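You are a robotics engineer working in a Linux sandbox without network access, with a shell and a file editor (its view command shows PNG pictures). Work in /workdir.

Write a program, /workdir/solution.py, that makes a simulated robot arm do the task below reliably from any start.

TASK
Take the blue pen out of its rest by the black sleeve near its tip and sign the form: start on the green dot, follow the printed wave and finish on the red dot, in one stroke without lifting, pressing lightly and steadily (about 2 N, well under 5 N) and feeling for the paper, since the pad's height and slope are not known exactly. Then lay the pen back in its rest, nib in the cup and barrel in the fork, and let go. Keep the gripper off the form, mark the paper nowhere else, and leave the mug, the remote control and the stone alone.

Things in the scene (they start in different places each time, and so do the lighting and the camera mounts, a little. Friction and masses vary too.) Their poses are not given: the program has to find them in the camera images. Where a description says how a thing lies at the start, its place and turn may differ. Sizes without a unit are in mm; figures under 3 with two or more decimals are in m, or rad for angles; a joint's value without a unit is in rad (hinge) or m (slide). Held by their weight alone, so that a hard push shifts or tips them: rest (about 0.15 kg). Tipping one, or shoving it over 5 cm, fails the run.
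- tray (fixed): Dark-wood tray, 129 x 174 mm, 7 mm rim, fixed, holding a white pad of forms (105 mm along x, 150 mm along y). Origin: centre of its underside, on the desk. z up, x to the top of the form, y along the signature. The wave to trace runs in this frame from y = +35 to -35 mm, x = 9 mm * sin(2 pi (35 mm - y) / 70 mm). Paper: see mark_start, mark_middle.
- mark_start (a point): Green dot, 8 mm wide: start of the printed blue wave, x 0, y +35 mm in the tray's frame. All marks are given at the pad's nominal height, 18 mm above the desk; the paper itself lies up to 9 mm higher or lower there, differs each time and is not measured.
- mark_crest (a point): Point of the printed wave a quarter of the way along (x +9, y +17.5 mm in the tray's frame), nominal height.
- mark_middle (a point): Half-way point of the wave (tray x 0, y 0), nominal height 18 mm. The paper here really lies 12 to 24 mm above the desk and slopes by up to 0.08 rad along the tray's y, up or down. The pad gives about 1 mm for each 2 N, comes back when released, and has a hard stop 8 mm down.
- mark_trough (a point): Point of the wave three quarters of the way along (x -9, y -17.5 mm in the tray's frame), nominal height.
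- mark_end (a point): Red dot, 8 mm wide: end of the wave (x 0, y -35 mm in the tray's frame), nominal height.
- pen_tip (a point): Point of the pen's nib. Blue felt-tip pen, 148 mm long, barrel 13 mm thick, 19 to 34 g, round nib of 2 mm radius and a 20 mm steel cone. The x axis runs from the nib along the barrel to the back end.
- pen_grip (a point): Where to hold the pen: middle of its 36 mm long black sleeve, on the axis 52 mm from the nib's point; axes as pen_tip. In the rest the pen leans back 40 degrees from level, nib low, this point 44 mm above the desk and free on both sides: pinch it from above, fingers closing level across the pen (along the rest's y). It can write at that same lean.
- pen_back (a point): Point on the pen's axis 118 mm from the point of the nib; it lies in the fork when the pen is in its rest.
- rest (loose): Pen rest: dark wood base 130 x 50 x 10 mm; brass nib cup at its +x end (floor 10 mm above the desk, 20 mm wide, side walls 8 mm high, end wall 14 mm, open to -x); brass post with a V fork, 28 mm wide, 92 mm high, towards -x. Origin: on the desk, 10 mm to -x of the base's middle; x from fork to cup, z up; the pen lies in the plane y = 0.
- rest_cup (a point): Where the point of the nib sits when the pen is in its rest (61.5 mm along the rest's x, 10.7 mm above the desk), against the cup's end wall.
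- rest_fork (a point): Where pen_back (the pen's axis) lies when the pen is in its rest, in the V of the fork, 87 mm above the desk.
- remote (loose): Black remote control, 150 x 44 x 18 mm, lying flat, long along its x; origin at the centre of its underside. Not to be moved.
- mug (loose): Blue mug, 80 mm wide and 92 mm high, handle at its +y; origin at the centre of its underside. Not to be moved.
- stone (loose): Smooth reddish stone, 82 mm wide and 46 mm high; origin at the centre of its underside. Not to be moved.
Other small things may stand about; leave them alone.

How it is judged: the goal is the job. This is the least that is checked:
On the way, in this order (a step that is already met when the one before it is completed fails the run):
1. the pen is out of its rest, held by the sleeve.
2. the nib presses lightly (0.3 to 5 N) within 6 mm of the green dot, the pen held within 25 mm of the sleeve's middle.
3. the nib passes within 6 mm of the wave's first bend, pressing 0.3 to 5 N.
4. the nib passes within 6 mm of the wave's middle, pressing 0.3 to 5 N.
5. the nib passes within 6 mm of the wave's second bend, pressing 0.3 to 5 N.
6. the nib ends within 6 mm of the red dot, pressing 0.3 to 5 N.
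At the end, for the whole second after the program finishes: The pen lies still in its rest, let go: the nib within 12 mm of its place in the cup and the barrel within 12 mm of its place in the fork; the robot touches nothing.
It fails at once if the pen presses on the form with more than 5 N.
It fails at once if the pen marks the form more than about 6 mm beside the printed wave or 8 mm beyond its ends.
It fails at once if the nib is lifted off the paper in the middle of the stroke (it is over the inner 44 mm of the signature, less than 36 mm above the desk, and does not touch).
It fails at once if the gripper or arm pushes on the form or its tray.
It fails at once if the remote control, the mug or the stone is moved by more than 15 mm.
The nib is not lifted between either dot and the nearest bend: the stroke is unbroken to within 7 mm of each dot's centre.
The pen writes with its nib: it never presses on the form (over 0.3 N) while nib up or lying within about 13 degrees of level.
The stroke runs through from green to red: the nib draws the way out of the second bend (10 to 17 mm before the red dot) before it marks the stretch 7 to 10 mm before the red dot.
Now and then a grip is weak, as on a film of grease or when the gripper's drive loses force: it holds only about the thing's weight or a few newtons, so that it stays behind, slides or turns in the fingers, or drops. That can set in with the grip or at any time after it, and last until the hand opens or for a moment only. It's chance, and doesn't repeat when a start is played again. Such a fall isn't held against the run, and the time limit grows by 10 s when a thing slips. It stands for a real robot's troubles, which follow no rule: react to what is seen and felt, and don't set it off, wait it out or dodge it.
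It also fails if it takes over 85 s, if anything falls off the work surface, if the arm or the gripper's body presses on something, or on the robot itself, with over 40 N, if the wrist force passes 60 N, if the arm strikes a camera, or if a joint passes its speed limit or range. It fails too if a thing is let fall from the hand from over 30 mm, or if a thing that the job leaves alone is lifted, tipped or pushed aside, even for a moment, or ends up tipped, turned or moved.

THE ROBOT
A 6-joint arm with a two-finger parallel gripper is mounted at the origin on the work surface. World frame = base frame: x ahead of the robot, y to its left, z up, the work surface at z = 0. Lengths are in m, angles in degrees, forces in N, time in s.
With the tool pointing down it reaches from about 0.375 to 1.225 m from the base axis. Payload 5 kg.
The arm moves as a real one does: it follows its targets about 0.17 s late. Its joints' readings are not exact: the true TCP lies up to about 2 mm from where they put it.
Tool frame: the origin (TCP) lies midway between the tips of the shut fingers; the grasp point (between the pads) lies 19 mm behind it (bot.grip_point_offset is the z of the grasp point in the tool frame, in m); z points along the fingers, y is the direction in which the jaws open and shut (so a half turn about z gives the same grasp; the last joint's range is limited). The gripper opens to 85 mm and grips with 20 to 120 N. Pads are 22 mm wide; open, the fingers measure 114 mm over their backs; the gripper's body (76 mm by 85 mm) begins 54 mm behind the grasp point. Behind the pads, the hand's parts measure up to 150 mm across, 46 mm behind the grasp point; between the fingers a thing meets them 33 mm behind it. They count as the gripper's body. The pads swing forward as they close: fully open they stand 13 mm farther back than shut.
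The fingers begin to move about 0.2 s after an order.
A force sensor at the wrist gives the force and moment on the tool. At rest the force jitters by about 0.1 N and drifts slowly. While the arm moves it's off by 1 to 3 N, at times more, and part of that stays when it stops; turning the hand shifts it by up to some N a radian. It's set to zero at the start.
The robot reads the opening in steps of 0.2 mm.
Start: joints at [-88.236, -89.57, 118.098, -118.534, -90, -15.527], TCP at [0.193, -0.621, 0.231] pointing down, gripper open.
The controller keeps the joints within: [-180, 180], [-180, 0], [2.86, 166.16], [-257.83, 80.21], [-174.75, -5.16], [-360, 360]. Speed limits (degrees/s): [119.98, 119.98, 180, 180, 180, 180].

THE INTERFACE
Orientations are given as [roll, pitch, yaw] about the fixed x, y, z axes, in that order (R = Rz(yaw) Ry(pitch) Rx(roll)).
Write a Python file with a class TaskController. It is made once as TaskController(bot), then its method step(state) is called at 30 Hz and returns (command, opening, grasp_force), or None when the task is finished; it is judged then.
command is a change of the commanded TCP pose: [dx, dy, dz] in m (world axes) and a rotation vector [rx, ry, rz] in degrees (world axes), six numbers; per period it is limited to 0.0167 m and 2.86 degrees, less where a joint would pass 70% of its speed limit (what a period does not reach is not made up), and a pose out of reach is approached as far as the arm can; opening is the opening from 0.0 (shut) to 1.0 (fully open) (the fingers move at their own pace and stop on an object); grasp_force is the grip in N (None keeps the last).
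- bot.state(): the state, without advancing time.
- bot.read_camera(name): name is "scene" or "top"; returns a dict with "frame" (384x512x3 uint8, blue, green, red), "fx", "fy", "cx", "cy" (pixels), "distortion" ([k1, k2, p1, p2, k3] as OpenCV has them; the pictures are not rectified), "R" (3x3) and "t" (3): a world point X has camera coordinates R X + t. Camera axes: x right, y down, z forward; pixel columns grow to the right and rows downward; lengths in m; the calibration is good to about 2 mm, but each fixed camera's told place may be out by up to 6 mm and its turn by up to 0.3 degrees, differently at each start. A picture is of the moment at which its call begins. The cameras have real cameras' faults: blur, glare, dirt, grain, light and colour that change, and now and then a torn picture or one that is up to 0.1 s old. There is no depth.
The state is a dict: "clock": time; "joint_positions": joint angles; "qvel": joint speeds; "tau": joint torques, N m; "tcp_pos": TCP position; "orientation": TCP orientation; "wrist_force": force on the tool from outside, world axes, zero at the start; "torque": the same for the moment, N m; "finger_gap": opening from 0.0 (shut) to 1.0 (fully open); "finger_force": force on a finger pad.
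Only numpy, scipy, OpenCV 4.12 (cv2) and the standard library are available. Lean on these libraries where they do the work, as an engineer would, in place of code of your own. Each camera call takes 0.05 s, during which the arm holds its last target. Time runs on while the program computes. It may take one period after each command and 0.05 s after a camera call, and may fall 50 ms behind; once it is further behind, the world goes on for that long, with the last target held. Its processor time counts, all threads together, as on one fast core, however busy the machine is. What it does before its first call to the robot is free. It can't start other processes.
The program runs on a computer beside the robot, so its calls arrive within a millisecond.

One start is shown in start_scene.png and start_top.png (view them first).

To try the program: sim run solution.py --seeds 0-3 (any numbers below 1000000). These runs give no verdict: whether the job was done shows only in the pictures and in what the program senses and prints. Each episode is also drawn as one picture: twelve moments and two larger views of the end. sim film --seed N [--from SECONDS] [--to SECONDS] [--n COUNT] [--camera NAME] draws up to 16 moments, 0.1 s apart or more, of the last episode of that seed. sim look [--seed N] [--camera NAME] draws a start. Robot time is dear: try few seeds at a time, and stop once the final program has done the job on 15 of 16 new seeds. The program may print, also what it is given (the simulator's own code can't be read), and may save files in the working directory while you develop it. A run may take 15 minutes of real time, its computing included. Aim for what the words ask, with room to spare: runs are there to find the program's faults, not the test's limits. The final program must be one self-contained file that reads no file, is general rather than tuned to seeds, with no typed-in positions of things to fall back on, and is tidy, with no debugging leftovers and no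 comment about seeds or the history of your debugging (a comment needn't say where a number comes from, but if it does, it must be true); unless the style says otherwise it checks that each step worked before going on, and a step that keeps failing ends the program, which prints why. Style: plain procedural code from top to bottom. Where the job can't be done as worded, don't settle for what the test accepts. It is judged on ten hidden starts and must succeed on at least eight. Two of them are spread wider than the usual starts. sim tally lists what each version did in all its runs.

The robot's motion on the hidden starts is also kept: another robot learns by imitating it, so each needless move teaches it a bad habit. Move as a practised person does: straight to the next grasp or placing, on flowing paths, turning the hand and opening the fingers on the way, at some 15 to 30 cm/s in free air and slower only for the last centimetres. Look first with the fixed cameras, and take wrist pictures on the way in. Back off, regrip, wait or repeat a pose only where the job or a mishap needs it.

View /workdir/start_scene.png

View /workdir/start_top.png

```bash
cd /workdir; ls -la; sim --help; sim run --help; sim look --help; sim film --help; nproc; python3 -c "import cv2,scipy,numpy;print(cv2.__version__,scipy.__version__,numpy.__version__)"
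```

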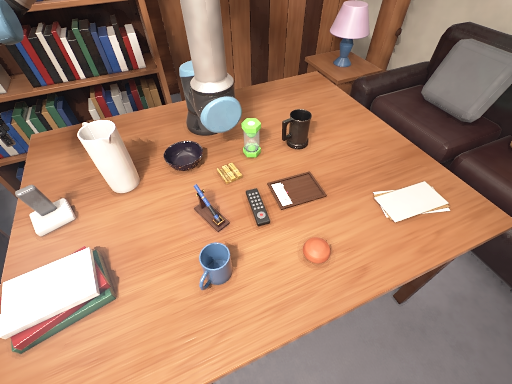

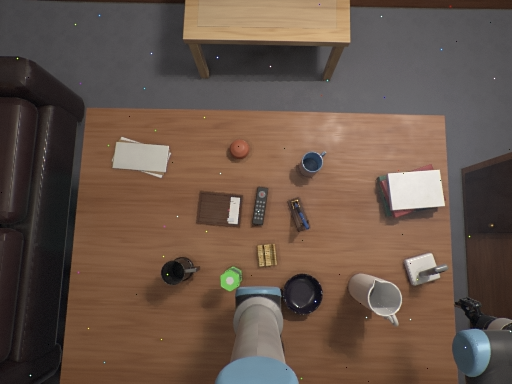

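```text
total 496
drwxr-xr-x  3 agent agent   4096 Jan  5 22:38 .
drwxr-xr-x 23 root  root    4096 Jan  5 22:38 ..
drwxr-xr-x  2 agent agent   4096 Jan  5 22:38 pics
-rw-r--r--  1 agent agent 259222 Jan  1  1970 start_scene.png
-rw-r--r--  1 agent agent 229482 Jan  1  1970 start_top.png
usage: sim [-h] {run,look,film,tally} ...

positional arguments:
  {run,look,film,tally}

options:
  -h, --help            show this help message and exit
usage: sim run [-h] [--seeds SEEDS] [--film] program

positional arguments:
  program

options:
  -h, --help     show this help message and exit
  --seeds SEEDS
  --film
usage: sim look [-h] [--seed SEED] [--camera CAMERA]

options:
  -h, --help       show this help message and exit
  --seed SEED
  --camera CAMERA
usage: sim film [-h] [--seed SEED] [--from START] [--to STOP] [--n N]
                [--camera CAMERA]

options:
  -h, --help       show this help message and exit
  --seed SEED
  --from START
  --to STOP
  --n N
  --camera CAMERA
4
4.12.0 1.16.1 2.3.5
```

```bash
cd /workdir; mkdir -p dev; python3 -c "
import cv2,numpy as np
a=cv2.imread('start_scene.png')[160:250,180:340];b=cv2.imread('start_top.png')[170:260,175:335]
cv2.imwrite('dev/z.png',np.vstack([cv2.resize(x,None,fx=7,fy=7,interpolation=cv2.INTER_CUBIC) for x in (a,b)]))"; sim look --seed 1; ls pics; sim tally
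```

View /workdir/dev/z.png

```text
picture: /workdir/pics/look_1.png
look_1.png
no runs yet
```

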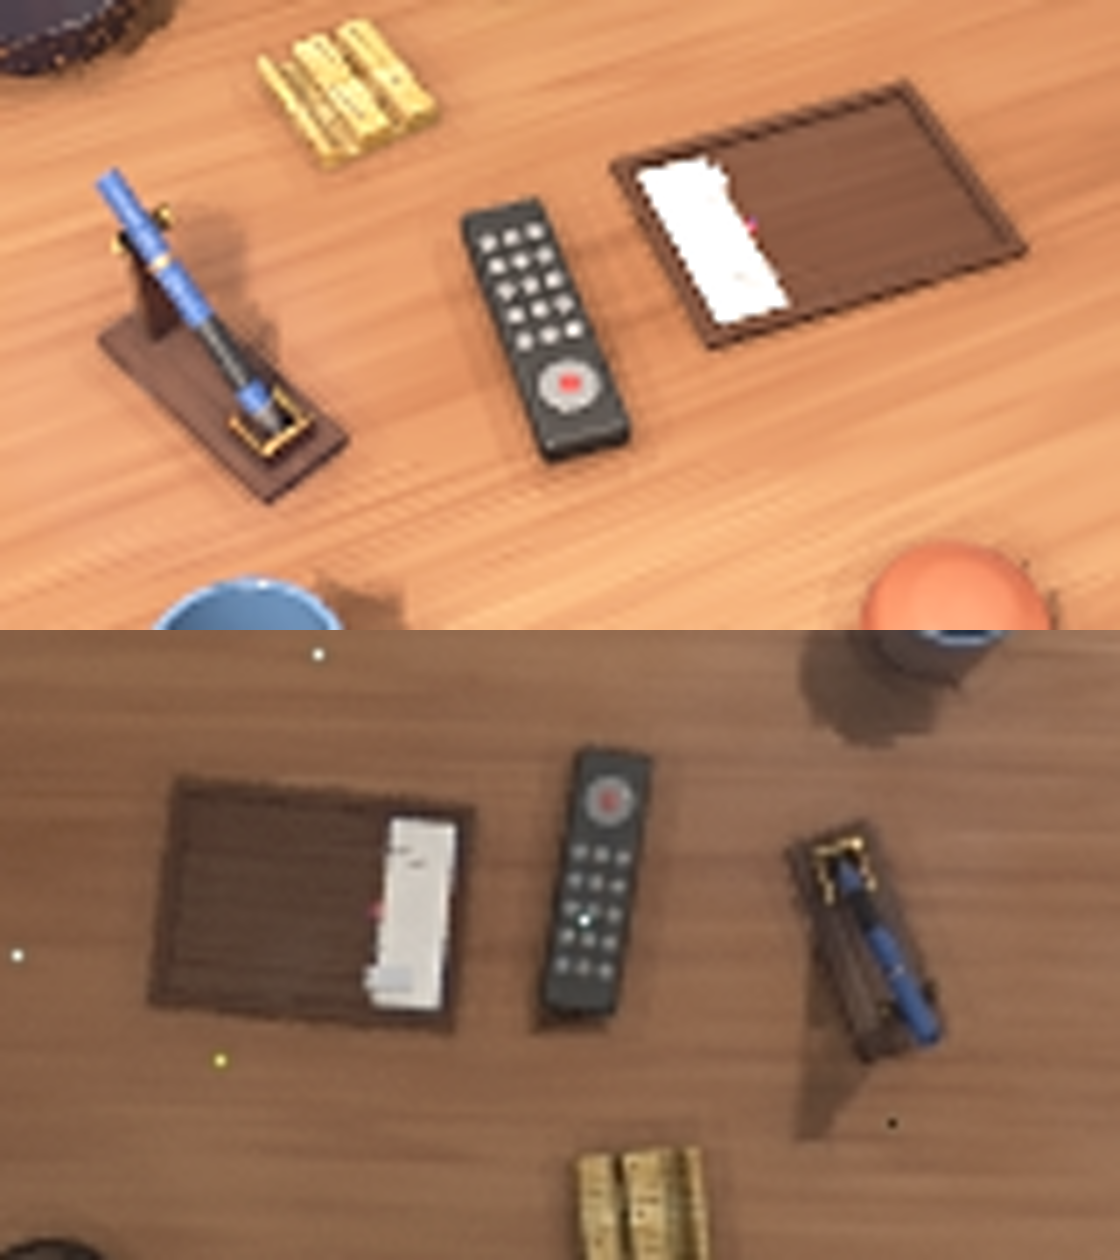

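View /workdir/pics/look_1.png

```bash
cd /workdir; mkdir -p data; cat > dev/grab.py <<'E'
import numpy as np, pickle, time, os
class TaskController:
    def __init__(s,bot): s.bot=bot
    def step(s,st):
        d={'scene':[],'top':[],'state':st}
        for i in range(5):
            for n in ('scene','top'): d[n].append(s.bot.read_camera(n))
        key='%08d'%(int(abs(float(np.sum(d['top'][0]['t'])))*1e9)%10**8)
        pickle.dump(d,open('data/k%s.pkl'%key,'wb'))
        print('KEY',key,st,s.bot.grip_point_offset)
        for n in ('scene','top'): print({k:v for k,v in d[n][0].items() if k!='frame'})
        return None
E
time sim run dev/grab.py --seeds 0-11 > dev/grab.log; head -c 5000 dev/grab.log; ls data pics
```

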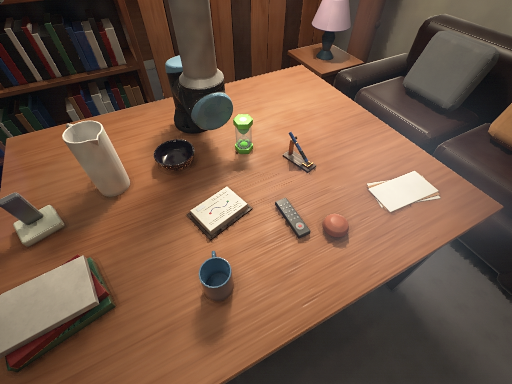

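```text
seed 0: ran (1.8 s)
  peaks (forces smoothed over 0.04 s; joint_speed as a share of its limit): {'wrist_N': 0.03, 'joint_speed': 0.0}
  printed:
    KEY 18583027 {'clock': 0.0, 'joint_positions': array([ -88.23560104,  -89.57053617,  118.09823467, -118.53347825,
            -90.00021613,  -15.527421  ]), 'qvel': array([ 0.02845353, -0.0151753 , -0.00687153, -0.05938753,  0.02112723,
           -0.0080546 ]), 'tau': array([ 5.71797866e-02, -4.20206855e+01, -4.14389477e+01, -4.19285433e+00,
           -1.43159828e-02,  2.71880754e-02]), 'tcp_pos': array([ 0.1931999 , -0.62064247,  0.23134468]), 'orientation': array([ 1.79998245e+02, -5.51094395e-03, -7.27081800e+01]), 'wrist_force': array([0., 0., 0.]), 'torque': array([-7.05816934e-05, -9.93106976e-04,  6.00740738e-04]), 'finger_force': 0.0, 'finger_gap': 0.9991686182669789} -0.0187
    {'fx': 265.7422222222222, 'fy': 265.7422222222222, 'cx': 255.5, 'cy': 191.5, 'distortion': array([ 0.001 , -0.0002,  0.    ,  0.    ,  0.    ]), 'R': array([[ 0.42799142,  0.90377551,  0.00362891],
           [ 0.71069357, -0.3340697 , -0.61912203],
           [-0.55833502,  0.26755796, -0.78528641]]), 't': array([-0.24061533, -0.34910939,  1.22000452])}
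    {'fx': 313.704, 'fy': 313.30400000000003, 'cx': 260.084, 'cy': 197.78, 'distortion': array([-0.04974,  0.06047,  0.00043,  0.00074, -0.02034]), 'R': array([[-0.00733514, -0.99997121,  0.00194441],
           [-0.99285637,  0.00705135, -0.11910712],
           [ 0.11908998, -0.00280419, -0.99287951]]), 't': array([-0.00766876,  0.57435617,  1.15189561])}
seed 1: ran (1.8 s)
  peaks (forces smoothed over 0.04 s; joint_speed as a share of its limit): {'wrist_N': 0.03, 'joint_speed': 0.0}
  printed:
    KEY 54287528 {'clock': 0.0, 'joint_positions': array([ -88.23548034,  -89.57042555,  118.09806634, -118.53359839,
            -90.00018203,  -15.52710174]), 'qvel': array([-0.00498112,  0.0083938 ,  0.00025951, -0.04127725,  0.11416542,
            0.03413224]), 'tau': array([  0.07189465, -42.10966618, -41.40536326,  -4.18277717,
             0.06066768,   0.06323546]), 'tcp_pos': array([ 0.19320146, -0.62064441,  0.23134555]), 'orientation': array([ 1.79998230e+02, -5.69144784e-03, -7.27083785e+01]), 'wrist_force': array([0., 0., 0.]), 'torque': array([0.01151067, 0.00767334, 0.00433735]), 'finger_force': 0.0, 'finger_gap': 0.9991686182669789} -0.0187
    {'fx': 265.7422222222222, 'fy': 265.7422222222222, 'cx': 255.5, 'cy': 191.5, 'distortion': array([ 0.001 , -0.0002,  0.    ,  0.    ,  0.    ]), 'R': array([[ 0.4689963 ,  0.88316962,  0.00734095],
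           [ 0.67372341, -0.3523733 , -0.64956125],
           [-0.57108601,  0.30958759, -0.76027383]]), 't': array([-0.2724652 , -0.32682   ,  1.20311878])}
    {'fx': 313.704, 'fy': 313.30400000000003, 'cx': 260.084, 'cy': 197.78, 'distortion': array([-0.04974,  0.06047,  0.00043,  0.00074, -0.02034]), 'R': array([[-2.00346865e-02, -9.99793726e-01, -3.33411463e-03],
           [-9.91538057e-01,  2.02968404e-02, -1.28219809e-01],
           [ 1.28261033e-01,  7.37057858e-04, -9.91740170e-01]]), 't': array([0.01451993, 0.57007116, 1.16969643])}
seed 2: ran (1.8 s)
  peaks (forces smoothed over 0.04 s; joint_speed as a share of its limit): {'wrist_N': 0.03, 'joint_speed': 0.0}
  printed:
    KEY 32828561 {'clock': 0.0, 'joint_positions': array([ -88.23531787,  -89.57042142,  118.09814397, -118.53348951,
            -90.00031335,  -15.5270049 ]), 'qvel': array([-0.01101044, -0.02179304,  0.07229271, -0.02182048,  0.09073799,
           -0.04360605]), 'tau': array([ 5.74235537e-02, -4.21694800e+01, -4.14415995e+01, -4.19420707e+00,
           -8.15881797e-03, -4.88335751e-02]), 'tcp_pos': array([ 0.19320251, -0.62064258,  0.23134443]), 'orientation': array([ 1.79998154e+02, -5.47260333e-03, -7.27083129e+01]), 'wrist_force': array([0., 0., 0.]), 'torque': array([-0.0001767 ,  0.00167225,  0.00126103]), 'finger_force': 0.0, 'finger_gap': 0.9991686182669789} -0.0187
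    {'fx': 265.7422222222222, 'fy': 265.7422222222222, 'cx': 255.5, 'cy': 191.5, 'distortion': array([ 0.001 , -0.0002,  0.    ,  0.    ,  0.    ]), 'R': array([[ 0.41268493,  0.9107785 , -0.01317855],
           [ 0.71003475, -0.33072076, -0.62167068],
           [-0.57056271,  0.24719689, -0.78316785]]), 't': array([-0.22451429, -0.36630092,  1.22480947])}
    {'fx': 313.704, 'fy': 313.30400000000003, 'cx': 260.084, 'cy': 197.78, 'distortion': array([-0.04974,  0.06047,  0.00043,  0.00074, -0.02034]), 'R': array([[ 0.01452006, -0.99954109,  0.02658533],
           [-0.99220778, -0.01769384, -0.12333147],
           [ 0.12374527, -0.02458739, -0.99200936]]), 't': array([-0.02009407,  0.57669558,  1.17622705])}
seed 3: ran (1.8 s)
  peaks (forces smoothed over 0.04 s; joint_speed as a share of its limit): {'wrist_N': 0.03, 'joint_speed': 0.0}
  printed:
    KEY 48718166 {'clock': 0.0, 'joint_positions': array([ -88.23543494,  -89.57044314,  118.09802342, -118.53350322,
            -90.00001958,  -15.52716534]), 'qvel': arrdata:
k13645894.pkl
k17530669.pkl
k18583027.pkl
k23953338.pkl
k28443352.pkl
k30296852.pkl
k32828561.pkl
k47975123.pkl
k48718166.pkl
k54287528.pkl
k65131809.pkl
k67060144.pkl

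pics:
look_1.png

real	0m27.325s
user	0m0.043s
sys	0m0.008s
```

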